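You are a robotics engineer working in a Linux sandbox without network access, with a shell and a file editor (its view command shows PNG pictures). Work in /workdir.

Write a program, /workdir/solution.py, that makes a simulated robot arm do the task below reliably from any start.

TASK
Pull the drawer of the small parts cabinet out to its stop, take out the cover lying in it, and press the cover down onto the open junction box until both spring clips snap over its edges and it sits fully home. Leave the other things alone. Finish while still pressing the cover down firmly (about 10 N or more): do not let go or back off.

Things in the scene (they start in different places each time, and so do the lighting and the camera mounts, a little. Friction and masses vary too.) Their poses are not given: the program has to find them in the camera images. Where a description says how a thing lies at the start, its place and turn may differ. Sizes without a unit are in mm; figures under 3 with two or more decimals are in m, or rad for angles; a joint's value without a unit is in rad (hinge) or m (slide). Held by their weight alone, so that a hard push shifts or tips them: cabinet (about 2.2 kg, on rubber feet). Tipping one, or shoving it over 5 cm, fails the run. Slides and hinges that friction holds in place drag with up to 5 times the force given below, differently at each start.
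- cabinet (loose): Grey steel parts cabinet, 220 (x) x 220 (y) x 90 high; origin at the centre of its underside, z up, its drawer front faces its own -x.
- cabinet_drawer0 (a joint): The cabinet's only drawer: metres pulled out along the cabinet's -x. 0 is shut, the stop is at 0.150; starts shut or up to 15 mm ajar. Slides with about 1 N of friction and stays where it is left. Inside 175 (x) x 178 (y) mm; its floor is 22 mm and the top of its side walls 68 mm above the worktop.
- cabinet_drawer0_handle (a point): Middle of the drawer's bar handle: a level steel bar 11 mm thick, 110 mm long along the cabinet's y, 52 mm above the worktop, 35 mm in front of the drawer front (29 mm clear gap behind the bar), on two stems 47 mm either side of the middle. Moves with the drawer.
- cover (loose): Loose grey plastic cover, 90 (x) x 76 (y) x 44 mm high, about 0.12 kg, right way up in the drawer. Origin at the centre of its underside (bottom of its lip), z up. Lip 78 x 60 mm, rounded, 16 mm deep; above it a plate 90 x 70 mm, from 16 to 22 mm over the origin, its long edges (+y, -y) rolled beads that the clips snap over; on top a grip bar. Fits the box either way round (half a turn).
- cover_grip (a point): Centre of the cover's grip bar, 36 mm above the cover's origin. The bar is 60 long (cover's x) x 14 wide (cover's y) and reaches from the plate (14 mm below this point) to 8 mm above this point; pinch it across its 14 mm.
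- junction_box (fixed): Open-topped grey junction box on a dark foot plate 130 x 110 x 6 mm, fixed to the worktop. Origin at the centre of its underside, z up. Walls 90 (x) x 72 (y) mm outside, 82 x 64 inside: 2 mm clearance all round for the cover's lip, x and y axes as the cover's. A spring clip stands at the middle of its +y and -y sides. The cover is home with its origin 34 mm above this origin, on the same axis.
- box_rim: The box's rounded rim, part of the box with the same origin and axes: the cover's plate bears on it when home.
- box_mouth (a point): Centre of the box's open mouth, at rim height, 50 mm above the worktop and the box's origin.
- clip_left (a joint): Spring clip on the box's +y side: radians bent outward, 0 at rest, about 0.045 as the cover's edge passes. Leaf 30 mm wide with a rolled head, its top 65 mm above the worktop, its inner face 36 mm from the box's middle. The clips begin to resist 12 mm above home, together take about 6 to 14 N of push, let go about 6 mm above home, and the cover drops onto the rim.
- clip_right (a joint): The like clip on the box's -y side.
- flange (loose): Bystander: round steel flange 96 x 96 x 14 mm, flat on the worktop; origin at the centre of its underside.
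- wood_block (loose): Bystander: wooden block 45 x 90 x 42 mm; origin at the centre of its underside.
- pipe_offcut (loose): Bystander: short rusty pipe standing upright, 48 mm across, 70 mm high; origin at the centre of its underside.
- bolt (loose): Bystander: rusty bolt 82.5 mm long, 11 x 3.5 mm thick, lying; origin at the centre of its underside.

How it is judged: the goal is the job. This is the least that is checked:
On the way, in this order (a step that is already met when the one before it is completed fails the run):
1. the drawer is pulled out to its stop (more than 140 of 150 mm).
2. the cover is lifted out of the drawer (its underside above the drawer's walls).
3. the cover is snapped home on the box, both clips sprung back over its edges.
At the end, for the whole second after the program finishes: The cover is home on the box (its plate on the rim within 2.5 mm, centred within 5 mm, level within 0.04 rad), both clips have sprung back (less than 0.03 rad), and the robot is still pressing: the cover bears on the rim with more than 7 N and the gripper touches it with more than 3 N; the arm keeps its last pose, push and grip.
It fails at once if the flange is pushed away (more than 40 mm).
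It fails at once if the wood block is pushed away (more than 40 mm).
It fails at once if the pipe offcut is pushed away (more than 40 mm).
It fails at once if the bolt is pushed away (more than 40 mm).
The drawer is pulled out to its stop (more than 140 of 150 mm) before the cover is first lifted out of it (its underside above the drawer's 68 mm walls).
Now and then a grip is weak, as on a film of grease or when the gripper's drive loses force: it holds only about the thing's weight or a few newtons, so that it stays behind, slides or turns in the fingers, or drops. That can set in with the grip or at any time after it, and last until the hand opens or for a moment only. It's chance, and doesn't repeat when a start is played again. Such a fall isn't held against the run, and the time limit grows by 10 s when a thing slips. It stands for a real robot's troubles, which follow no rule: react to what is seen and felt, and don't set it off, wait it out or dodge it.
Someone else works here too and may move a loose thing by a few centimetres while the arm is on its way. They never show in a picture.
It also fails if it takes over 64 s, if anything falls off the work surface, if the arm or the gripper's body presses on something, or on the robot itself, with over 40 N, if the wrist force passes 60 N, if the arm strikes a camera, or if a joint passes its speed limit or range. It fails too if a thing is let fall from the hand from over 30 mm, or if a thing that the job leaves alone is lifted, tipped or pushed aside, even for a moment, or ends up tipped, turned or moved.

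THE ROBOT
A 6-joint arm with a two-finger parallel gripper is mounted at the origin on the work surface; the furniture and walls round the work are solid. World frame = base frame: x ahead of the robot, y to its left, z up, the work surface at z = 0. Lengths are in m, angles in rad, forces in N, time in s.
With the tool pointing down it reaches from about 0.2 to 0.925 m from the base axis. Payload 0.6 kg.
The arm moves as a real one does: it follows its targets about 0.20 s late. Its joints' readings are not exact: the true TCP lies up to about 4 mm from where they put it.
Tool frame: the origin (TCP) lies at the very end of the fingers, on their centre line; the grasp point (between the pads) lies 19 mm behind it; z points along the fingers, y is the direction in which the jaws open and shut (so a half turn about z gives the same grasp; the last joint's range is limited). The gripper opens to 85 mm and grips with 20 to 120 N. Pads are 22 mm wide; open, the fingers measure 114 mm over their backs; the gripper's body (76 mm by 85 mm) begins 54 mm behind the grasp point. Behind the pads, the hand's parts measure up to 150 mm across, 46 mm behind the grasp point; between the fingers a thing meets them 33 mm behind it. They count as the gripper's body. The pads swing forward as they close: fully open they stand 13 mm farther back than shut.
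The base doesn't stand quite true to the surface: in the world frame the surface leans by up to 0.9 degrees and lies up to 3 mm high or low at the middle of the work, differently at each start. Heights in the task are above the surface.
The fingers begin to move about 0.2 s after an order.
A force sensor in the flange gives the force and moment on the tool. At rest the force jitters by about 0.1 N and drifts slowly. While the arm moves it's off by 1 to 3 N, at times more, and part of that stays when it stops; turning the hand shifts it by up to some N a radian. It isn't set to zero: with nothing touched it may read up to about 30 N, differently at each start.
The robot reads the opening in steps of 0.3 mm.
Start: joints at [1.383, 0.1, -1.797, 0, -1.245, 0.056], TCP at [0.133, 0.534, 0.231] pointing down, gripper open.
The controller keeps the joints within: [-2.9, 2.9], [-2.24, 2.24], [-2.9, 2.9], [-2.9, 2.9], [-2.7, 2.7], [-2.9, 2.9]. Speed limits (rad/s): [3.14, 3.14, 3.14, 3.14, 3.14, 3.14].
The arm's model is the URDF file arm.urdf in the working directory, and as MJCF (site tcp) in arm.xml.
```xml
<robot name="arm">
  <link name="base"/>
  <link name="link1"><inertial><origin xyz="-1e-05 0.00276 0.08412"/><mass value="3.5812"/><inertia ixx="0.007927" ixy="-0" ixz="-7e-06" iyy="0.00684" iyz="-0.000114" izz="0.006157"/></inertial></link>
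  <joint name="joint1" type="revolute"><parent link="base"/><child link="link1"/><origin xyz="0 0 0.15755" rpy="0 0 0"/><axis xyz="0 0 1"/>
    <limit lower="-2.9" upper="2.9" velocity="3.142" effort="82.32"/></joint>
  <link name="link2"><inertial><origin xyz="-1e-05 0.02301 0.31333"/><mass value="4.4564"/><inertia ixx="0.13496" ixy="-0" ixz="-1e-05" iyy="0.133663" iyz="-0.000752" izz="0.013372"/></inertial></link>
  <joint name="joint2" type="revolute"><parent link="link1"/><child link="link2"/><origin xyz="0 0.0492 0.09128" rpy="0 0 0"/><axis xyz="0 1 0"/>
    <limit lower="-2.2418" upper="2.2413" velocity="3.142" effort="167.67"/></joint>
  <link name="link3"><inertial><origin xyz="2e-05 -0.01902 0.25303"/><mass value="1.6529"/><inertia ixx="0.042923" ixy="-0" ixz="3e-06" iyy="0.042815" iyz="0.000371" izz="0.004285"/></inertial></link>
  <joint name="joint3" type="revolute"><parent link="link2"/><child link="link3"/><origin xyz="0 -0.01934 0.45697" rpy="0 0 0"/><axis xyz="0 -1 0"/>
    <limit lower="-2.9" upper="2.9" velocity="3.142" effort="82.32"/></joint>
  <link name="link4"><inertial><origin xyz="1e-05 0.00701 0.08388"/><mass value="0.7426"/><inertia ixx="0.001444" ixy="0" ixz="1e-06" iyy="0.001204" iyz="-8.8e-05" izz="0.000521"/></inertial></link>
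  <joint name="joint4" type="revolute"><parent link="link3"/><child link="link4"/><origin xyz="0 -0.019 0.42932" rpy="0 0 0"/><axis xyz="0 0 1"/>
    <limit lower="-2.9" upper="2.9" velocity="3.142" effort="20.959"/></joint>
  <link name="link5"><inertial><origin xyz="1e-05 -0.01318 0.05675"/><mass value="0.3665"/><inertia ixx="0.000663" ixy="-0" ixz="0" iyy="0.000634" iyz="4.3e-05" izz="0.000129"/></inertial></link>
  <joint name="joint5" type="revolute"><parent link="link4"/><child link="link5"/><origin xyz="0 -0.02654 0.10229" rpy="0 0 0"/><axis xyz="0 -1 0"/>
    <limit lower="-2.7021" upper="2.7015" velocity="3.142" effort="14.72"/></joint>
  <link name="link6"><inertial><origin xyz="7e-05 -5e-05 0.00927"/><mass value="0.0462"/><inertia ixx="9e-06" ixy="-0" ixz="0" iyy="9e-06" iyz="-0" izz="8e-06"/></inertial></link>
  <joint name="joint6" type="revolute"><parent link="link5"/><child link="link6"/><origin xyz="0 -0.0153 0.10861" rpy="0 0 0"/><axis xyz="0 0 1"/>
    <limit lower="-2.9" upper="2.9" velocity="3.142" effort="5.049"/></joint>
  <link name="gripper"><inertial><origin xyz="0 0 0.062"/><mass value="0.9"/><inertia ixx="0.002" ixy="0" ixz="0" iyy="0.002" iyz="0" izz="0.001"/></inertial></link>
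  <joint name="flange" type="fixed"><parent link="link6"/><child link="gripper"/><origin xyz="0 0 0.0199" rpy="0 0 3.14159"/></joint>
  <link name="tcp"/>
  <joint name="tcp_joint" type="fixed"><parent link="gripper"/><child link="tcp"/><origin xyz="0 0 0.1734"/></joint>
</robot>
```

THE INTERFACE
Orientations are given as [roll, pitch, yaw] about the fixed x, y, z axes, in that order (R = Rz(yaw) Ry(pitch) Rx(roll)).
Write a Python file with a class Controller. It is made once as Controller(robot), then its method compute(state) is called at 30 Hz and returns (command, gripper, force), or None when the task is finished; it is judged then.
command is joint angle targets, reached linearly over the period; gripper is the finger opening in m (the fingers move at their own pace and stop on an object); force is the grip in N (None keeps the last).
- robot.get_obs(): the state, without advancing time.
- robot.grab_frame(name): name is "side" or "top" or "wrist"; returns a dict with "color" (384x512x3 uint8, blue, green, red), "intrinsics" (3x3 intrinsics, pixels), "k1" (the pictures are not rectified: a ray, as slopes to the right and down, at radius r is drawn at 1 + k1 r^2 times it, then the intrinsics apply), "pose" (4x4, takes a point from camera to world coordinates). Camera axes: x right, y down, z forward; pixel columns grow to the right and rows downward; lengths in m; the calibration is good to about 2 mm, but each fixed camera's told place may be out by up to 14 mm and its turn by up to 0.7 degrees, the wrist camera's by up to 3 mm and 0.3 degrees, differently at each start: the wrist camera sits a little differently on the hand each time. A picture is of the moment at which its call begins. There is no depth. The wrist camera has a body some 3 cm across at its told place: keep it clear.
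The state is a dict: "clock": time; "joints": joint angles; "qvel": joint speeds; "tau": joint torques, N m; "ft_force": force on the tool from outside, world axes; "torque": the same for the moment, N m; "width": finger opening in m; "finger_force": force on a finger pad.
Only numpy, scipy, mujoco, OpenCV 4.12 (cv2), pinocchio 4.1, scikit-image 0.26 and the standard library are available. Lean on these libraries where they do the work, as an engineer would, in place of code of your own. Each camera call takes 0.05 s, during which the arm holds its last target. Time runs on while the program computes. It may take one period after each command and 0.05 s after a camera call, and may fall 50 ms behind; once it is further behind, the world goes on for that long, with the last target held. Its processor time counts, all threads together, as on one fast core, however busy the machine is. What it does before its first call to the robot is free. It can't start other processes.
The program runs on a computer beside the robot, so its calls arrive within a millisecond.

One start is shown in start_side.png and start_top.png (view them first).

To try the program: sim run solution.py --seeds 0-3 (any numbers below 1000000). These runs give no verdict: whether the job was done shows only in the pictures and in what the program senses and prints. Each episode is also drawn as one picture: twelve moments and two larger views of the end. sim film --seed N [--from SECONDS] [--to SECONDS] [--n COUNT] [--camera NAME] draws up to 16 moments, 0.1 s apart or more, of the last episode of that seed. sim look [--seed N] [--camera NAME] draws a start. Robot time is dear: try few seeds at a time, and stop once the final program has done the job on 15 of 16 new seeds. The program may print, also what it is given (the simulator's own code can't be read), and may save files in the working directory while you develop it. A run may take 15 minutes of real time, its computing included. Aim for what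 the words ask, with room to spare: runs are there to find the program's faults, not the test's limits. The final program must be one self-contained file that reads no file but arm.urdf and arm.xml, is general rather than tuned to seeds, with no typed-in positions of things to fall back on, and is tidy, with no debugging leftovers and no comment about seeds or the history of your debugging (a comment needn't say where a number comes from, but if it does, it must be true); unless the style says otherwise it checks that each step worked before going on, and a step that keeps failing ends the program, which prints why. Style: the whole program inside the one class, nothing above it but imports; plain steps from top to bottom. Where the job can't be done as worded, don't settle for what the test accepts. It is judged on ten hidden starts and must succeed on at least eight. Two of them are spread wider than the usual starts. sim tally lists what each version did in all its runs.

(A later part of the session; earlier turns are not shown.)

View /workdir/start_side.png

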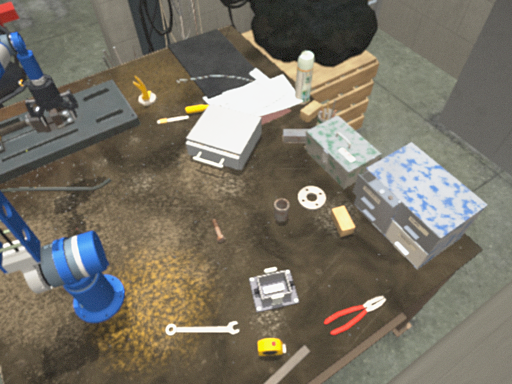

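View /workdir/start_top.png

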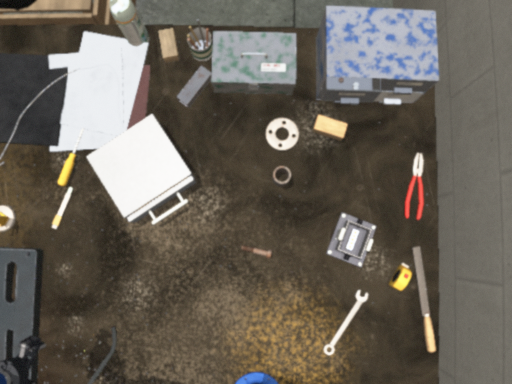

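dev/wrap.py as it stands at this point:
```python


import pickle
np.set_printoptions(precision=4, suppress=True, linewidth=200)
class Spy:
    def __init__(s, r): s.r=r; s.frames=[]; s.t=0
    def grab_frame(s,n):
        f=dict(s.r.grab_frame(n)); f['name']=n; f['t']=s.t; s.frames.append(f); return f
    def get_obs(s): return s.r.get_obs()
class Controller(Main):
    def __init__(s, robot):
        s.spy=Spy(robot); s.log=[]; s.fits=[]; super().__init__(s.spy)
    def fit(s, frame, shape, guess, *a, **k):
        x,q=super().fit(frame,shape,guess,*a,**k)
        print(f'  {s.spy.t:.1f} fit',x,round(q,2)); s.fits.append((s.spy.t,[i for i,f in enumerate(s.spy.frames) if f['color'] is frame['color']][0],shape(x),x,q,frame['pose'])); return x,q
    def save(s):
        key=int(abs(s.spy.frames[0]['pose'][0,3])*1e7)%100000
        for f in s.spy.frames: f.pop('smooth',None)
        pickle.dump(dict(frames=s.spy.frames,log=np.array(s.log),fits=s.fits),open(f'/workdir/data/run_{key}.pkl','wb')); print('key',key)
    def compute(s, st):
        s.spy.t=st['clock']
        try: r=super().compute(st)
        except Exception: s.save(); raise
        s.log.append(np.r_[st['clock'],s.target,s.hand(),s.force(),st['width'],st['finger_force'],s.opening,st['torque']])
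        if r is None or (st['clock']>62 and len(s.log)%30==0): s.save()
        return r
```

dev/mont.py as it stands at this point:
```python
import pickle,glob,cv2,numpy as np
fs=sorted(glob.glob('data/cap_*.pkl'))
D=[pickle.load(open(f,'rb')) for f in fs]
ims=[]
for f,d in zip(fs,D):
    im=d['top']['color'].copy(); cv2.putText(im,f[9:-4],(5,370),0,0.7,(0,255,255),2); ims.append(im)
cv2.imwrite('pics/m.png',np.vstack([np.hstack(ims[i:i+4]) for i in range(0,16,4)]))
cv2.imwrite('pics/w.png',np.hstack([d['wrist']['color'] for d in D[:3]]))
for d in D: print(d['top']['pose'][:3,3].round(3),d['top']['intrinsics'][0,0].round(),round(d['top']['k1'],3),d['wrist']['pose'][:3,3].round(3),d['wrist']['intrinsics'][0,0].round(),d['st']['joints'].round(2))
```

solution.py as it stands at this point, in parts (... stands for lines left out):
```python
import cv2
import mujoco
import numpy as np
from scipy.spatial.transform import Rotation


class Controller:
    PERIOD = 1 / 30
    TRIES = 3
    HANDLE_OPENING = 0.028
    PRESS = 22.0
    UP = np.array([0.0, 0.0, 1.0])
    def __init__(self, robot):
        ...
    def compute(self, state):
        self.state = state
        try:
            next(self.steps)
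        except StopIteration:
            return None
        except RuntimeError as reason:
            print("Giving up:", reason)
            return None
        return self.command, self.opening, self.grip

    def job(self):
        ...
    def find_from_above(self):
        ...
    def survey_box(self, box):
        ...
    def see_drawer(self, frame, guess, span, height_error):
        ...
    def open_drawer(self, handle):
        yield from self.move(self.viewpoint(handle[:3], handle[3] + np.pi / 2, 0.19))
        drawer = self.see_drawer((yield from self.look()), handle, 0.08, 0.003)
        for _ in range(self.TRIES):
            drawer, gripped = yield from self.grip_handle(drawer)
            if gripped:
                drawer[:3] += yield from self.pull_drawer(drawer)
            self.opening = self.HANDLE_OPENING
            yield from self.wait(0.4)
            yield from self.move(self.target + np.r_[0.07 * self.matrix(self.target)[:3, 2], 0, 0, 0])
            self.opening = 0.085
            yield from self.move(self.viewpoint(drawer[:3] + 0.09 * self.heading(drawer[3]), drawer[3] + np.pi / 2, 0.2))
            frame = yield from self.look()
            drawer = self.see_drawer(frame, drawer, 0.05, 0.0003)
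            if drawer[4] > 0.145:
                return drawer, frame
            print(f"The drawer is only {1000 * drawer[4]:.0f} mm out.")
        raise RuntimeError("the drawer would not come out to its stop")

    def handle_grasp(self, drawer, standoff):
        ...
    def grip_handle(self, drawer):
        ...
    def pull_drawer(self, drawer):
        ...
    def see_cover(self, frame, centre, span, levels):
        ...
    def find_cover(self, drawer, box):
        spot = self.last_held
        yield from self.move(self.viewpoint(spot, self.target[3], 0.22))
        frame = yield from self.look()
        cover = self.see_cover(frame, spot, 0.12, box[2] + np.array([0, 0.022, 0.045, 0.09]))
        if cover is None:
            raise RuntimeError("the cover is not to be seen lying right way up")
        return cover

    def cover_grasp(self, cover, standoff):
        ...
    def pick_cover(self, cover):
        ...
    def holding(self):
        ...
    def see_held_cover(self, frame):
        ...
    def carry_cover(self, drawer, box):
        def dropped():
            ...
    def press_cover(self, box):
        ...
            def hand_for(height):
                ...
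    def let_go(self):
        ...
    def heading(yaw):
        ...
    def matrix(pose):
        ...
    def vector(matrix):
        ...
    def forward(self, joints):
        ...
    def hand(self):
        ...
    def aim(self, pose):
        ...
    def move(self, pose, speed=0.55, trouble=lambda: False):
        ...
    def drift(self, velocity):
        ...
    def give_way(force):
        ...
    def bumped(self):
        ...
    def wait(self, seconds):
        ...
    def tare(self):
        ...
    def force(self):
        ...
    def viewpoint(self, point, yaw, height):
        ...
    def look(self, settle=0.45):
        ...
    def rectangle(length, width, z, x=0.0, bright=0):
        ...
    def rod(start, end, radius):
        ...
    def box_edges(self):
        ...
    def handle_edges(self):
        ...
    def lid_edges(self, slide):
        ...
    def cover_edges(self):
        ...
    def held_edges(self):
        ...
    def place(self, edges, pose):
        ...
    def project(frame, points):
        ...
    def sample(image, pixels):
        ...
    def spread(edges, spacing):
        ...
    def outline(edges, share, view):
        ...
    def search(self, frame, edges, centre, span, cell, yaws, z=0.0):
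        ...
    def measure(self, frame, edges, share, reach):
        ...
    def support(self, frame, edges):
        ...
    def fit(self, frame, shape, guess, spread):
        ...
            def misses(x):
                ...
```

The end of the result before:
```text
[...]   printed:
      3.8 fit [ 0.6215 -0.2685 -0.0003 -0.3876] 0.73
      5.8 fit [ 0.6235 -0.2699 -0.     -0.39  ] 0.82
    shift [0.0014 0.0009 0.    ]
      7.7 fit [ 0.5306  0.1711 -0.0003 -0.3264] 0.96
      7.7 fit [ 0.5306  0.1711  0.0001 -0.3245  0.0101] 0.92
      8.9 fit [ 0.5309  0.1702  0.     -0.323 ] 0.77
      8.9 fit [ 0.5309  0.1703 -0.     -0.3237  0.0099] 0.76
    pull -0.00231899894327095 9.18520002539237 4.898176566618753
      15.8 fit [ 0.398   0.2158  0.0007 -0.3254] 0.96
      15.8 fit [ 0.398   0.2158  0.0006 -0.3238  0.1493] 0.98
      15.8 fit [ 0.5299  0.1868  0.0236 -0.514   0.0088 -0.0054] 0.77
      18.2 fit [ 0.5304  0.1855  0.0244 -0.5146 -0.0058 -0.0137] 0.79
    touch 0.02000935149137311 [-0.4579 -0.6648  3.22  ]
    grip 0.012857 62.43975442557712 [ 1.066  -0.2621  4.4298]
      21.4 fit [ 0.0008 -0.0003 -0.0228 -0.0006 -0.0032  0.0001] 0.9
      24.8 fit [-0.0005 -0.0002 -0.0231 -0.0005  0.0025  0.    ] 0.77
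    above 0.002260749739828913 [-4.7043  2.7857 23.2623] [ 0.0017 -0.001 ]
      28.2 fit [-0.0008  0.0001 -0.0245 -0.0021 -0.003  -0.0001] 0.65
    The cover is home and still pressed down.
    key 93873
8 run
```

```bash
cd /workdir; cat > dev/t5.py <<'E'
import pickle,sys,numpy as np,cv2,glob
sys.path.insert(0,'.');from solution import Controller as C
np.set_printoptions(precision=4,suppress=True,linewidth=200)
c=C(None);ims=[];X=[]
def box(x):
    pz,sz,rr,cz=x[4:]
    E=c.rectangle(.13,.11,pz,bright=1)+c.rectangle(.06,.018,sz,bright=1)
    for s in c.rectangle(.086,.068,.048):E+=c.rod(s[:3],s[3:6],rr)
    for y in(-.042,.042):E+=c.rod((-.012,y,cz),(.012,y,cz),.006)
    return c.place(E,x[:4])
for fn in sorted(glob.glob('data/run_*.pkl')):
    d=pickle.load(open(fn,'rb'));L=d['log']
    for k in (0,1):
        g=d['fits'][k][3];x,q=c.fit(d['frames'][k+1],box,np.r_[g+[0,0,.002,0],.004,.02,.0018,.058],[.01,.01,.01,.1,.01,.01,.01,.01]);X.append(np.r_[x-np.r_[g,0,0,0,0],q])
    cab=c.search(d['frames'][0],c.rectangle(.22,.22,.09),(.6,.05),(.3,.55),.004,np.radians(np.arange(-45,45,3)))[0];dr=d['fits'][3][3];bx=c.search(d['frames'][0],c.box_edges()[:8],(.52,-.05),(.3,.55),.003,np.radians(np.arange(-90,90,5)))[0]
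    print(fn,'tilt',L[-1,10:13]-L[-1,4:7],'dTorque',L[-1,19:22]-L[-100,19:22],'cab err',(dr[:3]+(.161+dr[4])*c.heading(dr[3])-cab[:3])[:2],'box err',(d['fits'][0][3]-bx)[:2])
    ims.append(d['frames'][-2]['color'][60:384,60:400]);ims.append(d['frames'][-1]['color'][60:384,60:400])
print(np.mean(X,0),np.std(X,0))
cv2.imwrite('pics/s.png',np.vstack([np.hstack(ims[i:i+4]) for i in range(0,20,4)]))
E
python3 dev/t5.py
```

View /workdir/pics/s.png

```text
data/run_15246.pkl tilt [ 0.0004 -0.0035 -0.0007] dTorque [ 0.4714  0.7367 -0.0092] cab err [-0.0026 -0.0068] box err [-0.0134 -0.0011]
data/run_16698.pkl tilt [-0.0005 -0.0064 -0.0016] dTorque [0.6043 0.6332 0.0445] cab err [ 0.0135 -0.0023] box err [-0.0063  0.0016]
data/run_18732.pkl tilt [ 0.0005 -0.006  -0.0011] dTorque [ 0.3758  0.9546 -0.024 ] cab err [0.0177 0.008 ] box err [0.001  0.0077]
data/run_24086.pkl tilt [ 0.0004 -0.0053 -0.0014] dTorque [0.0848 0.7658 0.0278] cab err [0.0041 0.0009] box err [-0.0091  0.0025]
data/run_30824.pkl tilt [-0.0003 -0.0024 -0.0012] dTorque [0.7789 1.1161 0.0131] cab err [0.0158 0.0096] box err [ 0.0078 -0.003 ]
data/run_77216.pkl tilt [-0.0005 -0.0064 -0.002 ] dTorque [ 0.4544  0.857  -0.0118] cab err [0.0314 0.0039] box err [ 0.014  -0.0018]
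data/run_86372.pkl tilt [-0.0001 -0.0031 -0.0003] dTorque [ 0.3293  1.1558 -0.023 ] cab err [0.0149 0.0103] box err [0.0016 0.0129]
data/run_88215.pkl tilt [ 0.0015 -0.0016 -0.0012] dTorque [0.7317 1.037  0.0069] cab err [0.0147 0.0151] box err [0.0009 0.013 ]
data/run_88649.pkl tilt [ 0.0007 -0.0021 -0.0005] dTorque [-0.3313  1.1941 -0.0196] cab err [ 0.0286 -0.0048] box err [ 0.0086 -0.0114]
data/run_93873.pkl tilt [ 0.0004 -0.0054 -0.0007] dTorque [ 0.2191  1.2552 -0.0552] cab err [-0.0032 -0.0055] box err [-0.0125 -0.0025]
[ 0.     -0.      0.0028  0.0001  0.0019  0.0191  0.0016  0.058   0.7981] [0.0001 0.0001 0.001  0.0017 0.0015 0.0016 0.0002 0.0007 0.0546]
```

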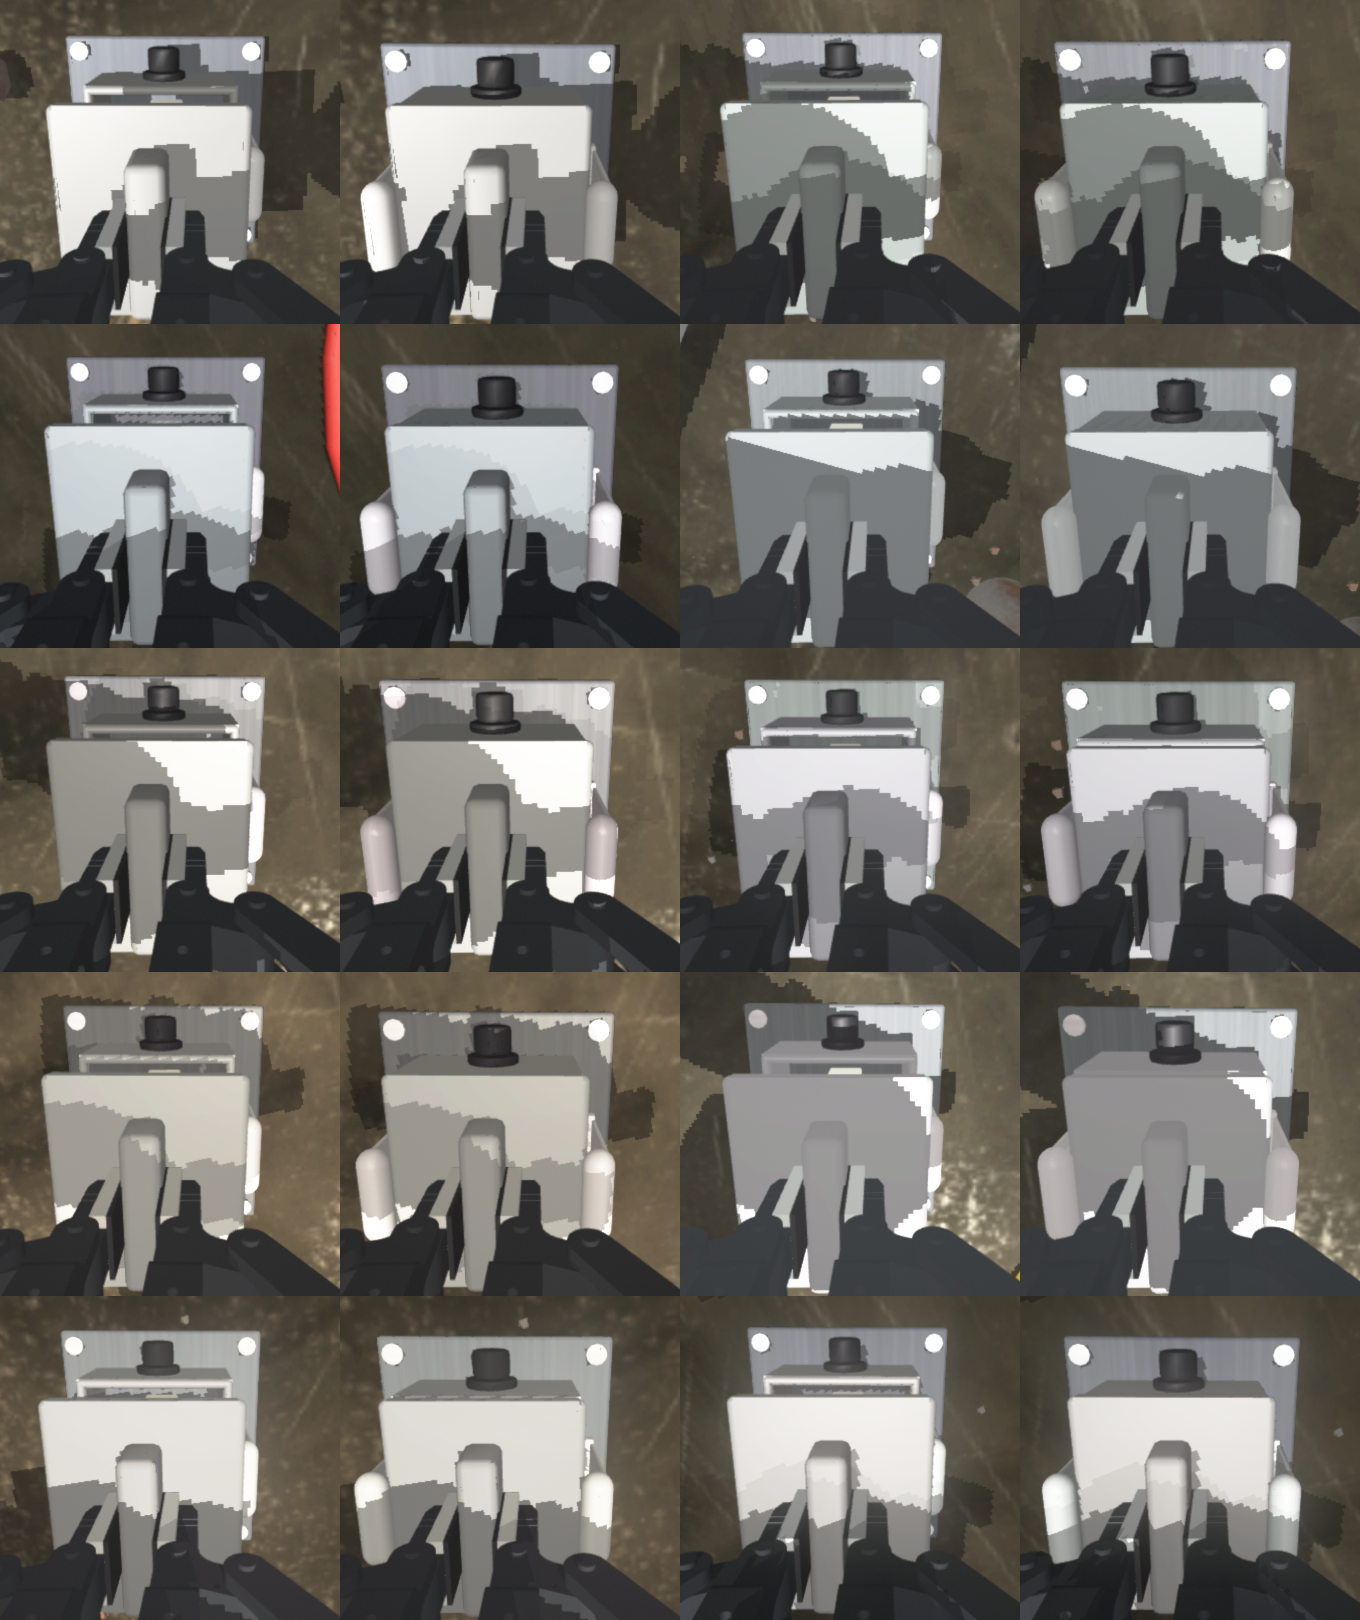

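```bash
cd /workdir; cat > solution.py <<'E'
import cv2
import mujoco
import numpy as np
from scipy.spatial.transform import Rotation


class Controller:
    """Opens the cabinet's drawer, takes the cover out and snaps it onto the junction box.

    The steps are generators that yield once per control period. A pose is (x, y, z, yaw) or
    (x, y, z, yaw, pitch, roll). The hand's pose is that of the TCP with z up the fingers, so
    zero pitch and roll point straight down. The drawer is (x, y, z, yaw, metres pulled out),
    placed on the worktop under the middle of its handle.
    """

    PERIOD = 1 / 30
    TRIES = 3
    COVER_TRIES = 5
    UP = np.array([0.0, 0.0, 1.0])

    WIDE_OPEN = 0.085
    HANDLE_OPENING = 0.028  # leaves room for a finger in the gap behind the bar
    COVER_OPENING = 0.034  # keeps both fingertips over the cover's plate
    DRAWER_STOP = 0.150
    DRAWER_FLOOR = 0.022
    CABINET_FRONT = 0.051  # behind the handle, with the drawer shut
    PLATE_TOP = 0.022  # above the cover's origin
    HOME = 0.034  # the cover's origin above the box's
    CARRY_HEIGHT = 0.135  # of the fingertips: the cover then clears the cabinet
    PRESS_FORCE = 22.0

    def __init__(self, robot):
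        cv2.setNumThreads(1)
        self.robot = robot
        self.arm = mujoco.MjModel.from_xml_path("arm.xml")
        self.arm_data = mujoco.MjData(self.arm)
        self.state = None
        self.command = None
        self.target = None
        self.opening = self.WIDE_OPEN
        self.grip = 20.0
        self.force_zero = np.zeros(3)
        self.camera_shift = np.zeros(3)
        self.box = None
        self.drawer = None
        self.cover_spot = None  # where the cover was last seen or felt
        self.held = None  # the cover's pose in the hand
        self.steps = self.job()

    def compute(self, state):
        self.state = state
        try:
            next(self.steps)
        except StopIteration:
            return None
        except RuntimeError as reason:
            print("Giving up:", reason)
            return None
        return self.command, self.opening, self.grip

    # ------------------------------------------------------------------ the job

    def job(self):
        self.command = np.array(self.state["joints"])
        self.target = self.hand()
        self.find_from_above()
        yield from self.survey_box()
        frame = yield from self.open_drawer()
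        self.cover_spot = self.drawer[:3] + 0.125 * self.heading(self.drawer[3])
        cover = self.see_cover(frame, 0.08, [self.drawer[2] + self.DRAWER_FLOOR])
        for _ in range(self.COVER_TRIES):
            if cover is None:
                cover = yield from self.find_cover()
            if (yield from self.fit_cover(cover)):
                print(f"The cover is home and pressed down with {self.force()[2]:.0f} N.")
                return
            yield from self.let_go()
            cover = None
        raise RuntimeError("the cover could not be picked up and pressed home")

    def find_from_above(self):
        """Places the box and the drawer to a few centimetres with the top camera."""
        frame = self.robot.grab_frame("top")
        reach = (0.55, 0.03), (0.33, 0.55)
        self.box, score = self.search(frame, self.box_edges()[:8], *reach, 0.003, self.turns(0, 90, 5))
        if score < 0.35:
            raise RuntimeError("the top camera does not show the junction box")
        cabinet, score = self.search(frame, self.rectangle(0.22, 0.22, 0.09), *reach, 0.004, self.turns(0, 45, 3))
        if score < 0.4:
            raise RuntimeError("the top camera does not show the cabinet")
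        sides = [self.search(frame, self.handle_edges(), (cabinet[:3] - 0.168 * self.heading(yaw))[:2], 0.016, 0.002, [yaw])
                 for yaw in cabinet[3] + np.radians([-90, 0, 90])]
        self.drawer = max(sides, key=lambda side: side[1])[0]

    def survey_box(self):
        """Measures the box with the wrist camera. A second view, a quarter turn round, shows
        how far that camera sits from its told place on the hand."""
        bearing = self.bearing(self.box)
        yaw = self.box[3] = self.nearest_half_turn(self.box[3], bearing)
        second_yaw = yaw + (np.pi / 2 if yaw - bearing < 1.05 else -np.pi / 2)
        for height in (0.15, 0.19, 0.23):
            first, first_hand = yield from self.view_box(yaw, height)
            second, second_hand = yield from self.view_box(second_yaw, height)
            if first is None or second is None:
                continue
            shift = np.linalg.solve(first_hand - second_hand, (second - first)[:2])
            if np.linalg.norm(shift) < 0.008:
                self.camera_shift[:2] = shift
                self.box = (first + second + np.r_[(first_hand + second_hand) @ shift, 0, 0]) / 2
                return
        raise RuntimeError("the wrist camera could not measure the junction box")

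    def view_box(self, yaw, height):
        yield from self.move(self.viewpoint(self.box, yaw, height))
        frame = yield from self.look()
        edges = self.box_edges()
        box, score = self.search(frame, edges, self.box[:2], 0.06, 0.0015, self.turns(self.box[3], 9, 1.5))
        box, quality = self.fit(frame, lambda x: self.place(edges, x), box, [0.01, 0.01, 0.01, 0.1])
        if score < 0.2 or quality < 0.45:
            return None, None
        self.box = box
        return box, frame["hand"][:2, :2]

    # ------------------------------------------------------------------ the drawer

    def open_drawer(self):
        """Pulls the drawer out and returns the picture that shows it at its stop."""
        yield from self.view_drawer(0.0, height_error=0.003)
        for _ in range(self.TRIES):
            if (yield from self.grip_handle()):
                yield from self.pull_drawer()
            self.opening = self.HANDLE_OPENING
            yield from self.wait(0.4)
            yield from self.move(self.shifted((self.drawer[2] + 0.11 - self.target[2]) * self.finger_axis()))
            self.opening = self.WIDE_OPEN
            frame = yield from self.view_drawer(0.09)
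            if self.drawer[4] > self.DRAWER_STOP - 0.005:
                return frame
            print(f"The drawer is only {1000 * self.drawer[4]:.0f} mm out.")
        raise RuntimeError("the drawer would not come out to its stop")

    def view_drawer(self, behind_handle, height_error=0.0003):
        for height in (0.2, 0.25, 0.3):
            spot = self.drawer[:3] + behind_handle * self.heading(self.drawer[3])
            yield from self.move(self.viewpoint(spot, self.drawer[3] + np.pi / 2, height))
            frame = yield from self.look()
            if self.see_drawer(frame, 0.09, height_error):
                return frame
        raise RuntimeError("the wrist camera does not show the drawer's handle")

    def handle_grasp(self, standoff):
        """The hand leans away from the cabinet so that its knuckles clear the drawer's front."""
        turn = [self.drawer[3] + np.pi / 2, 0, -0.2]
        axis = self.matrix(np.r_[0, 0, 0, turn])[:3, 2]
        bar = self.drawer[:3] + 0.052 * self.UP - 0.001 * self.heading(self.drawer[3])
        return np.r_[bar + (standoff - 0.012) * axis, turn]

    def grip_handle(self):
        self.opening = self.HANDLE_OPENING
        for _ in range(self.TRIES):
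            yield from self.move(self.handle_grasp(0.068))
            expected = self.drawer
            if not self.see_drawer((yield from self.look()), 0.06, 0.0003):
                return False
            if np.linalg.norm((self.drawer - expected)[:2]) < 0.004:
                break
        self.tare()
        if not (yield from self.move(self.handle_grasp(0), 0.06, self.bumped)):
            return False
        yield from self.wait(0.2)
        self.opening, self.grip = 0.0, 20.0
        yield from self.wait(0.5)
        return 0.007 < self.state["width"] < 0.015

    def pull_drawer(self):
        """Pulls, giving way sideways, and slows down to feel for the stop."""
        out, start = -self.heading(self.drawer[3]), self.hand()[:3]
        travel = self.DRAWER_STOP - self.drawer[4]
        speed, drag = 0.0, []
        for _ in range(self.periods(8)):
            left = travel - (self.target[:3] - start) @ out
            pull = -self.force() @ out
            if left > 0.015:
                drag.append(pull)
            limit = np.median(drag[-20:]) + 3.5 if drag and left < 0.008 else 11
            if pull > limit or left < -0.012 or self.state["width"] < 0.005:
                break
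            speed = min(speed + 0.2 * self.PERIOD, 0.09, max(0.012, 3 * (left - 0.002)))
            yield from self.drift(speed * out + self.give_way(self.force() + pull * out))
        self.aim(np.r_[self.hand()[:3], self.target[3:]])
        self.drawer[:2] += (self.hand()[:3] - start)[:2]

    # ------------------------------------------------------------------ the cover

    def fit_cover(self, cover):
        """One attempt, from the cover lying somewhere to the cover pressed home."""
        cover = yield from self.grip_cover(cover)
        if cover is None:
            print("The cover was not gripped.")
            return False
        if not self.in_box_mouth(cover):
            if not (yield from self.lift_cover(cover)) or not (yield from self.carry_cover()):
                print("The cover has slipped in the fingers.")
                return False
        return (yield from self.press_cover())

    def find_cover(self):
        levels = self.box[2] + np.array([0, 0.025, 0.05, 0.09])
        for height, turn in ((0.22, 0), (0.26, 1.2), (0.32, 0)):
            yield from self.move(self.viewpoint(self.cover_spot, self.bearing(self.cover_spot) + turn, height))
            cover = self.see_cover((yield from self.look()), height / 2, levels)
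            if cover is not None:
                return cover
        raise RuntimeError("the cover is not to be seen lying right way up")

    def cover_grasp(self, cover, standoff):
        turn = cover[3:] if np.hypot(*cover[4:]) > 0.1 else [cover[3], 0, 0]
        return np.r_[(self.matrix(cover) @ [0, 0, self.PLATE_TOP + standoff, 1])[:3], turn]

    def grip_cover(self, cover):
        """Pinches the grip bar with the fingertips resting on the plate, so that the later push
        does not hang on friction. Returns the cover's pose, or None if it was missed."""
        self.cover_spot = cover[:3]
        yield from self.move(self.viewpoint(cover, cover[3], max(0.125, cover[2] + 0.09)))
        cover = self.see_cover((yield from self.look()), 0.06, [cover[2]], self.target[3])
        if cover is None:
            return None
        self.cover_spot = cover[:3]
        self.opening = self.COVER_OPENING
        yield from self.move(self.cover_grasp(cover, 0.045))
        yield from self.wait(0.2)
        self.tare()
        if not (yield from self.move(self.cover_grasp(cover, 0.005), 0.05, self.bumped)):
            return None
        yield from self.wait(0.2)
        if not (yield from self.touch(-self.finger_axis(), 0.008, 0.018, 1.8)):
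            return None
        pad_swing = 0.001 * self.finger_axis()
        self.aim(np.r_[self.hand()[:3] + pad_swing, self.target[3:]])
        self.opening, self.grip = 0.0, 40.0
        yield from self.wait(0.6)
        height = np.linalg.solve(self.matrix(self.hand()), np.r_[cover[:3], 1])[2]
        self.held = np.array([0, 0, np.clip(height, -0.027, -0.017), 0, 0, 0])
        return None if self.dropped() else cover

    def in_box_mouth(self, cover):
        offset = cover[:3] - self.box[:3]
        askew = self.nearest_half_turn(cover[3] - self.box[3], 0)
        return np.linalg.norm(offset[:2]) < 0.004 and offset[2] < 0.055 and np.abs([askew, *cover[4:]]).max() < 0.1

    def lift_cover(self, cover):
        """Lifts the cover, drawing it out first if it lies under the cabinet's top.
        A cover that has moved in the fingers is put back."""
        along, across, above = np.linalg.solve(self.matrix(self.drawer[:4]), np.r_[cover[:3], 1])[:3]
        turn = cover[3] - self.drawer[3]
        far_end = along + 0.045 * abs(np.cos(turn)) + 0.038 * abs(np.sin(turn))
        overlap = far_end + 0.008 - (self.CABINET_FRONT + self.drawer[4])
        if 0 < overlap < 0.06 and abs(across) < 0.09 and above < 0.04:
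            step = 0.005 * self.UP - overlap * self.heading(self.drawer[3])
            yield from self.move(self.shifted(step), 0.03, self.bumped)
        pickup = self.target
        height = max(self.carry_height(), pickup[2] + 0.03)
        if not (yield from self.move(np.r_[pickup[:2], height, pickup[3], 0, 0], 0.2, self.dropped)):
            return False
        held = self.see_held_cover((yield from self.look()))
        if held is None:
            yield from self.set_down(pickup)
            return False
        self.held = np.r_[held[:4], 0, 0]
        return True

    def carry_height(self):
        return max(self.drawer[2], self.box[2]) + self.CARRY_HEIGHT

    def over_box(self, height):
        """The hand's pose that puts the cover's origin at this height on the box's axis."""
        yaw = self.nearest_half_turn(self.box[3], self.target[3])
        cover = self.matrix(np.r_[self.box[:3] + height * self.UP, yaw])
        hand = self.vector(cover @ np.linalg.inv(self.matrix(self.held)))
        hand[3] = self.nearest_half_turn(hand[3], yaw)
        return hand

    def carry_cover(self):
        """Brings the cover to just above the rim. One that has moved in the fingers on the way
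        is set down on the box, to be gripped afresh."""
        above = self.over_box(0.085)
        above[3] = self.nearest_half_turn(above[3], self.bearing(self.box))
        for pose in (np.r_[above[:2], self.target[2], above[3:]], above):
            if not (yield from self.move(pose, 0.35, self.dropped)):
                return False
        if self.see_held_cover((yield from self.look())) is None:
            yield from self.set_down(self.over_box(0.046))
            return False
        self.tare()
        yield from self.move(self.over_box(0.055), 0.06, self.bumped)
        return not self.dropped()

    def press_cover(self):
        """Pushes down, letting the rim centre the lip, until the push is firm and steady.
        Only a cover that has passed the clips is then as low as home."""
        steady = 0
        for _ in range(self.periods(6)):
            force = self.force()
            speed = np.clip(0.0007 * (self.PRESS_FORCE - force[2]), -0.01, 0.015)
            yield from self.drift(self.give_way(force * [1, 1, 0]) - speed * self.UP)
            error = self.hand()[:3] - self.over_box(self.HOME)[:3]
            steady = steady + 1 if abs(force[2] - self.PRESS_FORCE) < 3 else 0
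            if steady > self.periods(0.5) or error[2] < -0.01 or self.dropped():
                break
        if abs(error[2]) < 0.005 and np.linalg.norm(error[:2]) < 0.007 and self.force()[2] > 15:
            return True
        print(f"The cover is not home: the hand is {1000 * error[2]:.0f} mm above its place.")
        self.aim(np.r_[self.hand()[:3], self.target[3:]])
        return False

    def set_down(self, pose):
        """Lowers a cover that may hang low in the fingers until it rests on something."""
        if self.dropped():
            return
        yield from self.move(np.r_[pose[:3] + 0.028 * self.UP, pose[3:]], 0.15, self.dropped)
        yield from self.wait(0.3)
        if not self.dropped():
            yield from self.touch(-self.UP, 0.015, 0.032, 2.5)

    def let_go(self):
        self.opening = max(self.opening, self.COVER_OPENING)
        yield from self.wait(0.4)
        height = max(self.target[2], self.carry_height())
        yield from self.move(np.r_[self.target[:2], height, self.target[3:]])
        self.opening = self.WIDE_OPEN

    # ------------------------------------------------------------------ feeling

    def tare(self):
        self.force_zero = np.array(self.state["ft_force"])

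    def force(self):
        return self.state["ft_force"] - self.force_zero

    def bumped(self):
        return np.linalg.norm(self.force()) > 7

    def dropped(self):
        """Whether the grip bar is gone from the fingers. While it is there, notes where that is."""
        if not 0.010 < self.state["width"] < 0.017:
            return True
        self.cover_spot = self.hand()[:3]
        return False

    @staticmethod
    def give_way(force):
        """The velocity that relieves a force, ignoring what may be the sensor's error."""
        return 0.0006 * (force - np.clip(force, -1.5, 1.5))

    def touch(self, direction, speed, distance, force):
        self.tare()
        for _ in range(self.periods(distance / speed)):
            yield from self.drift(speed * direction)
            if -self.force() @ direction > force:
                return True
        return False

    # ------------------------------------------------------------------ moving

    def periods(self, seconds):
        return round(seconds / self.PERIOD)

    def wait(self, seconds):
        for _ in range(self.periods(seconds)):
            yield

    def move(self, pose, speed=0.55, trouble=lambda: False):
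        """Moves the hand smoothly along a straight line. Halts and returns False on trouble."""
        start, change = self.target, pose - self.target
        length, turn = np.linalg.norm(change[:3]), np.abs(change[3:]).max()
        count = self.periods(max(np.pi / 2 * length / speed, 1.7 * np.sqrt(length), 0.85 * turn, 0.2))
        for i in range(1, count + 1):
            self.aim(start + change * (1 - np.cos(np.pi * i / count)) / 2)
            yield
            if trouble():
                if speed < 0.1:
                    self.aim(np.r_[self.hand()[:3], self.target[3:]])
                return False
        return True

    def drift(self, velocity):
        self.aim(self.shifted(velocity * self.PERIOD))
        yield

    def shifted(self, step):
        return self.target + np.r_[step, 0, 0, 0]

    def finger_axis(self):
        return self.matrix(self.target)[:3, 2]

    def viewpoint(self, point, yaw, height):
        """A hand pose from which the wrist camera shows the point clear of the fingers."""
        return np.r_[point[:2] - 0.025 * self.heading(yaw)[:2], height, yaw, 0, 0]

    def aim(self, pose):
        """Sets the joint command for a hand pose, by damped least squares."""
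        goal, joints, jacobian = self.matrix(pose), self.command.copy(), np.zeros((6, 6))
        for _ in range(20):
            now = self.forward(joints)
            error = np.r_[goal[:3, 3] - now[:3, 3], Rotation.from_matrix(goal[:3, :3] @ now[:3, :3].T).as_rotvec()]
            if np.abs(error).max() < 1e-6:
                break
            mujoco.mj_comPos(self.arm, self.arm_data)
            mujoco.mj_jacSite(self.arm, self.arm_data, jacobian[:3], jacobian[3:], 0)
            joints += jacobian.T @ np.linalg.solve(jacobian @ jacobian.T + 1e-5 * np.eye(6), error)
        if np.abs(error).max() > 1e-3 or (np.abs(joints) > self.arm.jnt_range[:, 1] - 0.02).any():
            raise RuntimeError(f"the arm cannot reach {np.round(pose, 3)}")
        self.command, self.target = joints, np.array(pose)

    def forward(self, joints):
        self.arm_data.qpos[:] = joints
        mujoco.mj_kinematics(self.arm, self.arm_data)
        hand = np.eye(4)
        hand[:3, :3] = self.arm_data.site_xmat[0].reshape(3, 3) * [1, -1, -1]
        hand[:3, 3] = self.arm_data.site_xpos[0]
        return hand

    def hand(self):
        return self.vector(self.forward(self.state["joints"]))

    # ------------------------------------------------------------------ geometry

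    @staticmethod
    def matrix(pose):
        matrix = np.eye(4)
        matrix[:3, :3] = Rotation.from_euler("ZYX", np.r_[pose[3:], 0, 0][:3]).as_matrix()
        matrix[:3, 3] = pose[:3]
        return matrix

    @staticmethod
    def vector(matrix):
        return np.r_[matrix[:3, 3], Rotation.from_matrix(matrix[:3, :3]).as_euler("ZYX")]

    @staticmethod
    def heading(yaw):
        return np.array([np.cos(yaw), np.sin(yaw), 0.0])

    @staticmethod
    def bearing(point):
        return np.arctan2(point[1], point[0])

    @staticmethod
    def nearest_half_turn(yaw, reference):
        return yaw - np.pi * round((yaw - reference) / np.pi)

    @staticmethod
    def turns(middle, degrees, step):
        return middle + np.radians(np.arange(-degrees, degrees + step / 2, step))

    # ------------------------------------------------------------------ edge models
    # An edge is (start, end, radius, bright), with its body on the left as seen from the camera.
    # A radius makes it the outline of a rod; bright says the body is lighter than its background.

    @staticmethod
    def rectangle(length, width, z, x=0.0, bright=0):
        corners = [(x + a * length / 2, b * width / 2, z) for a, b in ((-1, -1), (1, -1), (1, 1), (-1, 1))]
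        return [(*corners[i], *corners[(i + 1) % 4], 0, bright) for i in range(4)]

    @staticmethod
    def rod(start, end, radius):
        return [(*start, *end, radius, 1), (*end, *start, radius, 1)]

    def box_edges(self):
        """The foot plate, the white terminal strip inside, the rim and the clips' heads."""
        edges = self.rectangle(0.13, 0.11, 0.003, bright=1) + self.rectangle(0.06, 0.018, 0.02, bright=1)
        for side in self.rectangle(0.086, 0.068, 0.048):
            edges += self.rod(side[:3], side[3:6], 0.0016)
        for y in (-0.042, 0.042):
            edges += self.rod((-0.012, y, 0.059), (0.012, y, 0.059), 0.006)
        return edges

    def handle_edges(self):
        """The bar and its two stems."""
        edges = self.rod((0, -0.055, 0.052), (0, 0.055, 0.052), 0.0055)
        for y in (-0.047, 0.047):
            edges += self.rod((0.007, y, 0.052), (0.028, y, 0.052), 0.004)
        return edges

    def cabinet_edges(self, slide):
        """The cabinet's top, in the frame of a drawer that is pulled out this far."""
        return self.rectangle(0.22, 0.22, 0.09, x=self.CABINET_FRONT + slide + 0.11, bright=1)

    def cover_edges(self):
        """The plate's ends, its beads and the top of the grip bar."""
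        ends = [(s * 0.045, -s * 0.033, 0.022, s * 0.045, s * 0.033, 0.022, 0, 0) for s in (1, -1)]
        beads = [(s * 0.042, s * 0.035, 0.019, -s * 0.042, s * 0.035, 0.019, 0.003, 0) for s in (1, -1)]
        return ends + beads + self.rectangle(0.06, 0.014, 0.041)

    def held_cover_edges(self):
        """The part of the cover's outline that the fingers do not hide."""
        return self.cover_edges()[:1] + [(0.042, 0.035, 0.019, -0.01, 0.035, 0.019, 0.003, 0),
                                         (-0.01, -0.035, 0.019, 0.042, -0.035, 0.019, 0.003, 0)]

    def place(self, edges, pose):
        edges, matrix = np.array(edges, float), self.matrix(pose)
        for end in (slice(0, 3), slice(3, 6)):
            edges[:, end] = edges[:, end] @ matrix[:3, :3].T + matrix[:3, 3]
        return edges

    # ------------------------------------------------------------------ seeing the things

    def look(self):
        """Lets the arm come to rest and takes a wrist picture."""
        yield from self.wait(0.45)
        frame = self.robot.grab_frame("wrist")
        frame["smooth"] = cv2.GaussianBlur(frame["color"].astype(np.float32), (0, 0), 0.6)
        frame["hand"] = self.forward(self.state["joints"])
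        frame["pose"] = np.array(frame["pose"])
        frame["pose"][:3, 3] += frame["hand"][:3, :3] @ self.camera_shift
        return frame

    def see_drawer(self, frame, span, height_error):
        """Finds the handle, then how far behind it the cabinet stands. Returns whether it did."""
        handle, known = self.handle_edges(), self.drawer
        front = self.rectangle(0.016, 0.214, 0.078, x=0.043)
        pose, score = self.search(frame, handle + front, known[:2], span, 0.0015, self.turns(known[3], 21, 1.5), known[2])
        errors = [0.01, 0.01, height_error, 0.1]
        pose, quality = self.fit(frame, lambda x: self.place(handle, x), pose, errors)
        if score < 0.25 or quality < 0.4:
            return False
        slides = np.arange(-0.002, self.DRAWER_STOP + 0.006, 0.002)
        slide = max(slides, key=lambda s: self.support(frame, self.place(self.cabinet_edges(s), pose)))
        self.drawer, _ = self.fit(frame, lambda x: self.place(handle + self.cabinet_edges(x[4]), x[:4]),
                                  np.r_[pose, slide], errors + [0.01])
        return True

    def see_cover(self, frame, span, levels, yaw=None):
        """The pose of the cover near its last spot, level or else leaning on something, or None."""
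        edges, spot = self.cover_edges(), self.cover_spot
        yaws = self.turns(self.bearing(spot) if yaw is None else yaw, 90, 4)
        strip = self.place(self.box_edges()[4:8], self.box)
        empty_box = self.box[:2] if self.support(frame, strip) > 0.7 else None  # its rim looks like the cover
        best, best_merit = None, 0.25
        for lean in np.array([(0, 0), (0.45, 0), (0, 0.45)]):
            outline = self.place(edges[:4], np.r_[0, 0, 0, 0, lean])
            outline[:, :2] -= outline[:, :2].mean(0)
            outline[:, 3:5] -= outline[:, 3:5].mean(0)
            outline[:, [2, 5]] = 0.02
            for z in levels:
                found, score = self.search(frame, outline, spot[:2], span, 0.002, yaws, z, empty_box)
                for tilt in (lean, -lean) if lean.any() else (lean,):
                    guess = np.r_[found, tilt]
                    guess[:2] -= 0.02 * self.matrix(guess)[:2, 2]
                    cover, quality = self.fit(frame, lambda x: self.place(edges, x), guess, [0.01, 0.01, 0.01, 0.1, 0.1, 0.1])
                    if quality > 0.55 and score * quality > best_merit:
                        best, best_merit = cover, score * quality
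            if best_merit > 0.45:
                break
        return best

    def see_held_cover(self, frame):
        """The cover's pose in the hand, or None if it is no longer where it was gripped."""
        def shape(held):
            return self.place(self.held_cover_edges(), self.vector(frame["hand"] @ self.matrix(held)))

        held, quality = self.fit(frame, shape, self.held, [0.002, 0.002, 0.005, 0.02, 0.02, 0.003], (5, 3, 2))
        moved = abs(held[2] - self.held[2]) > 0.004 or abs(held[4]) > 0.06
        return None if self.dropped() or moved or quality < 0.5 else held

    # ------------------------------------------------------------------ matching edges to pictures

    @staticmethod
    def project(frame, points):
        local = (points - frame["pose"][:3, 3]) @ frame["pose"][:3, :3]
        slopes = local[..., :2] / local[..., 2:]
        slopes = slopes * (1 + frame["k1"] * (slopes ** 2).sum(-1, keepdims=True))
        return slopes * np.diag(frame["intrinsics"])[:2] + frame["intrinsics"][:2, 2]

    @staticmethod
    def sample(image, pixels):
        return cv2.remap(image, pixels.astype(np.float32), None, cv2.INTER_LINEAR, borderMode=cv2.BORDER_REPLICATE)

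    @staticmethod
    def stations(edges, spacing):
        """Evenly spaced points on the edges, as each one's edge and its share of the way along."""
        counts = np.maximum(2, np.linalg.norm(edges[:, 3:6] - edges[:, :3], axis=1) // spacing).astype(int)
        shares = np.concatenate([(np.arange(n) + 0.5) / n for n in counts])
        return np.repeat(np.arange(len(edges)), counts), shares[:, None]

    @staticmethod
    def outline(edges, share, eye):
        """The point of each edge that is seen as its outline from the eye."""
        direction = edges[:, 3:6] - edges[:, :3]
        points = edges[:, :3] + share * direction
        side = np.cross(direction, eye - points)
        return points + edges[:, 6:7] * side / np.linalg.norm(side, axis=1, keepdims=True)

    def search(self, frame, edges, centre, span, cell, yaws, z=0.0, avoid=None):
        """The best pose of level edges within a span of the centre, and its score from 0 to 1.
        Redraws the picture in plan at each edge height and correlates the edge directions."""
        edges = np.array(edges, float)
        index, share = self.stations(edges, cell / 1.5)
        edges = edges[index]
        points = self.outline(edges, share, 100 * self.UP)
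        angles = np.arctan2(edges[:, 4] - edges[:, 1], edges[:, 3] - edges[:, 0])
        radius = int(np.hypot(points[:, 0], points[:, 1]).max() / cell) + 2
        cells = np.rint(np.ones(2) * span / cell).astype(int)
        xs, ys = (c + cell * np.arange(-n - radius, n + radius + 1) for c, n in zip(centre, cells))
        scores = np.zeros((len(yaws), 2 * cells[1] + 1, 2 * cells[0] + 1), np.float32)
        for level in np.unique(edges[:, 2]):
            grid = np.stack(np.broadcast_arrays(xs, ys[:, None], z + level), -1)
            field = self.edge_field(self.sample(frame["color"], self.project(frame, grid)))
            here = edges[:, 2] == level
            for score, yaw in zip(scores, yaws):
                turned = points[here] @ self.matrix([0, 0, 0, yaw])[:2, :3].T
                column, row = np.rint(turned / cell).astype(int).T + radius
                doubled = 2 * (angles[here] + yaw)
                template = np.zeros((2 * radius + 1, 2 * radius + 1, 2), np.float32)
                np.add.at(template, (row, column), np.c_[np.cos(doubled), np.sin(doubled)] / len(points))
                score += cv2.matchTemplate(field, template, cv2.TM_CCORR)
        xs, ys = xs[radius:-radius], ys[radius:-radius]
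        if avoid is not None:
            scores[:, np.hypot(xs - avoid[0], ys[:, None] - avoid[1]) < 0.035] = 0
        turn, row, column = np.unravel_index(scores.argmax(), scores.shape)
        return np.array([xs[column], ys[row], z, yaws[turn]]), float(scores.max())

    @staticmethod
    def edge_field(image):
        """Cosine and sine of twice the edge direction at each pixel, fading where it is flat."""
        gx, gy = (cv2.Sobel(image, cv2.CV_32F, *order, scale=1 / 8) for order in ((1, 0), (0, 1)))
        energy = (gx * gx + gy * gy).mean(2) + 36
        field = np.dstack([(gy * gy - gx * gx).mean(2) / energy, (-2 * gx * gy).mean(2) / energy])
        return cv2.GaussianBlur(field, (0, 0), 0.8)

    def measure(self, frame, edges, share, reach):
        """Looks across each edge, up to reach pixels, for a step in colour. Returns the steps'
        pixels, the edges' normals, the steps' weights, and which points are in the picture."""
        eye = frame["pose"][:3, 3]
        pixels = self.project(frame, self.outline(edges, share, eye))
        along = self.project(frame, self.outline(edges, share + 0.01, eye)) - pixels
        along /= np.linalg.norm(along, axis=1, keepdims=True)
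        normal = along[:, ::-1] * [-1, 1]
        offsets = np.arange(-reach - 1, reach + 1.1, 0.5)
        lines = pixels[:, None] + offsets[:, None] * normal[:, None]
        profile = np.mean([self.sample(frame["smooth"], lines + k * along[:, None]) for k in range(-2, 3)], axis=0)
        step = (profile[:, :-2] - profile[:, 2:]) / (profile.mean((1, 2), keepdims=True) + 25)
        step = np.where(edges[:, 7:8] > 0, np.maximum(step.mean(2), 0), np.sqrt((step ** 2).mean(2)))
        before, middle, after, offsets = step[:, :-2], step[:, 1:-1], step[:, 2:], offsets[2:-2]
        merit = (middle >= before) * (middle > after) * np.sqrt(middle) * np.exp(-0.5 * (offsets / reach) ** 2)
        best = np.arange(len(merit)), merit.argmax(1)
        curve = np.minimum(before[best] - 2 * middle[best] + after[best], -1e-6)
        offset = offsets[best[1]] + np.clip(0.25 * (before[best] - after[best]) / curve, -0.5, 0.5)
        visible = (pixels > 3).all(1) & (pixels < np.array(frame["color"].shape[1::-1]) - 4).all(1)
        weight = (visible & (merit[best] > 0) & (middle[best] > 0.015)) * middle[best] / (middle[best] + 0.04)
        return pixels + offset[:, None] * normal, normal, weight, visible

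    def support(self, frame, edges):
        """How strongly the picture shows these edges just where they are, from 0 to 1."""
        index, share = self.stations(edges, 0.003)
        _, _, weight, visible = self.measure(frame, edges[index], share, 2)
        return weight.sum() / max(visible.sum(), 1)

    def fit(self, frame, shape, guess, errors, reaches=(8, 5, 3, 2)):
        """Refines the parameters of shape(parameters), which gives edges, from a guess with these
        likely errors. Returns them with the share of the visible outline that matches to a pixel."""
        index, share = self.stations(shape(guess), 0.003)
        prior = 1 / np.square(errors)

        def misses(x):
            pixels = self.project(frame, self.outline(shape(x)[index], share, frame["pose"][:3, 3]))
            return ((pixels - found) * normal).sum(1)

        x = np.array(guess, float)
        for reach in reaches:
            found, normal, weight, visible = self.measure(frame, shape(x)[index], share, reach)
            jacobian = approx_fprime(x, misses, 1e-5)
            for _ in range(4):
                miss = misses(x)
                weighted = jacobian.T * weight / (1 + (3 * miss / reach) ** 2) ** 2
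                x -= np.linalg.solve(weighted @ jacobian + np.diag(prior), weighted @ miss + prior * (x - guess))
        return x, ((np.abs(misses(x)) < 1) & (weight > 0)).sum() / max(visible.sum(), 1)
E
sed -i 's/^from scipy.spatial.transform/from scipy.optimize import approx_fprime\n&/' solution.py
python3 - <<'E'
w=open('dev/wrap.py').read()
w=w.replace("print(f'  {s.spy.t:.1f} fit',x,round(q,2)); ","")
w=w.replace("    def save(s):","""    def search(s,*a,**k):
        r=super().search(*a,**k); s.scores.append(round(r[1],2)); return r
    def note(s,n,r,f=None):
        mine=[x for x in s.fits if x[0]==s.spy.t]
        best=[x for x in mine if x[3] is r] or mine[-1:]
        if best and best[0] is not s.fits[-1]: s.fits.append(best[0])
        print(f'{s.spy.t:5.1f} {n}',r,'q',[round(float(x[4]),2) for x in mine][:8],'s',s.scores[:12]); s.scores=[]
    def see_cover(s,*a,**k):
        r=super().see_cover(*a,**k); s.note('cover',r); return r
    def see_held_cover(s,*a,**k):
        r=super().see_held_cover(*a,**k); s.note('held',s.fits[-1][3]-s.held); return r
    def see_drawer(s,*a,**k):
        r=super().see_drawer(*a,**k); s.note('drawer',s.drawer); return r
    def press_cover(s):
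        r=yield from super().press_cover(); print('press',s.hand()[:3]-s.over_box(s.HOME)[:3],s.force()); return r
    def save(s):""").replace("s.fits=[];","s.fits=[]; s.scores=[];")
open('dev/wrap.py','w').write(w)
E
cat > dev/t6.py <<'E'
import pickle,sys,numpy as np,cv2,glob,time
sys.path.insert(0,'.');from solution import Controller as C
np.set_printoptions(precision=3,suppress=True,linewidth=200)
class R:
    def grab_frame(s,n): return s.f
class D(C):
    def search(s,*a,**k):
        r=super().search(*a,**k); s.sc.append(round(r[1],2)); return r
r=R();c=D(r)
for fn in sorted(glob.glob('data/cap_*.pkl')):
    r.f=pickle.load(open(fn,'rb'))['top'];c.sc=[];t=time.time();c.find_from_above();print(fn,c.box,c.drawer,c.sc,round(time.time()-t,2))
E
python3 dev/t6.py
```

```text
data/cap_13025.pkl [ 0.439 -0.105  0.     0.087] [ 0.519  0.188  0.    -0.105] [0.66, 0.86, 0.13, 0.5, 0.11] 0.64
data/cap_1506.pkl [ 0.526 -0.087  0.     0.087] [ 0.533  0.194  0.    -0.419] [0.7, 0.8, 0.01, 0.82, 0.03] 0.62
data/cap_15246.pkl [ 0.43  -0.117  0.    -0.087] [ 0.599  0.24   0.    -0.524] [0.64, 0.78, 0.05, 0.87, 0.21] 0.62
data/cap_16698.pkl [ 0.598 -0.294  0.    -0.175] [ 0.532  0.328  0.    -0.471] [0.67, 0.81, 0.2, 0.85, 0.09] 0.63
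data/cap_18177.pkl [ 0.598 -0.072  0.     0.087] [ 0.552  0.321  0.    -0.052] [0.63, 0.68, -0.05, 0.85, 0.09] 0.64
data/cap_18732.pkl [ 0.598 -0.342  0.    -0.349] [0.508 0.297 0.    0.052] [0.64, 0.69, 0.04, 0.84, 0.01] 0.65
data/cap_24086.pkl [ 0.655 -0.027  0.     0.262] [ 0.6    0.217  0.    -0.209] [0.71, 0.76, 0.23, 0.85, 0.03] 0.65
data/cap_30824.pkl [ 0.511 -0.237  0.    -0.087] [0.524 0.224 0.    0.157] [0.65, 0.82, 0.04, 0.41, 0.0] 0.65
data/cap_69238.pkl [ 0.448 -0.168  0.     0.087] [ 0.521  0.294  0.    -0.419] [0.68, 0.78, 0.19, 0.83, 0.02] 0.66
data/cap_77216.pkl [ 0.571 -0.183  0.    -0.087] [ 0.586  0.201  0.    -0.052] [0.7, 0.76, 0.2, 0.83, 0.19] 0.64
data/cap_83323.pkl [ 0.61  -0.219  0.    -0.349] [0.574 0.179 0.    0.209] [0.7, 0.81, 0.04, 0.59, 0.08] 0.65
data/cap_86372.pkl [ 0.514 -0.213  0.    -0.262] [0.55  0.248 0.    0.   ] [0.68, 0.75, 0.01, 0.83, 0.01] 0.64
data/cap_88215.pkl [ 0.475 -0.294  0.    -0.087] [0.459 0.286 0.    0.105] [0.64, 0.79, 0.02, 0.66, 0.04] 0.64
data/cap_88649.pkl [ 0.466 -0.06   0.    -0.175] [0.516 0.367 0.    0.262] [0.66, 0.76, 0.13, 0.67, 0.03] 0.62
data/cap_93477.pkl [ 0.505 -0.327  0.    -0.349] [ 0.475  0.352  0.    -0.105] [0.65, 0.72, 0.03, 0.56, 0.04] 0.62
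data/cap_93873.pkl [ 0.634 -0.267  0.    -0.436] [ 0.544  0.174  0.    -0.314] [0.66, 0.8, 0.02, 0.84, 0.12] 0.63
```

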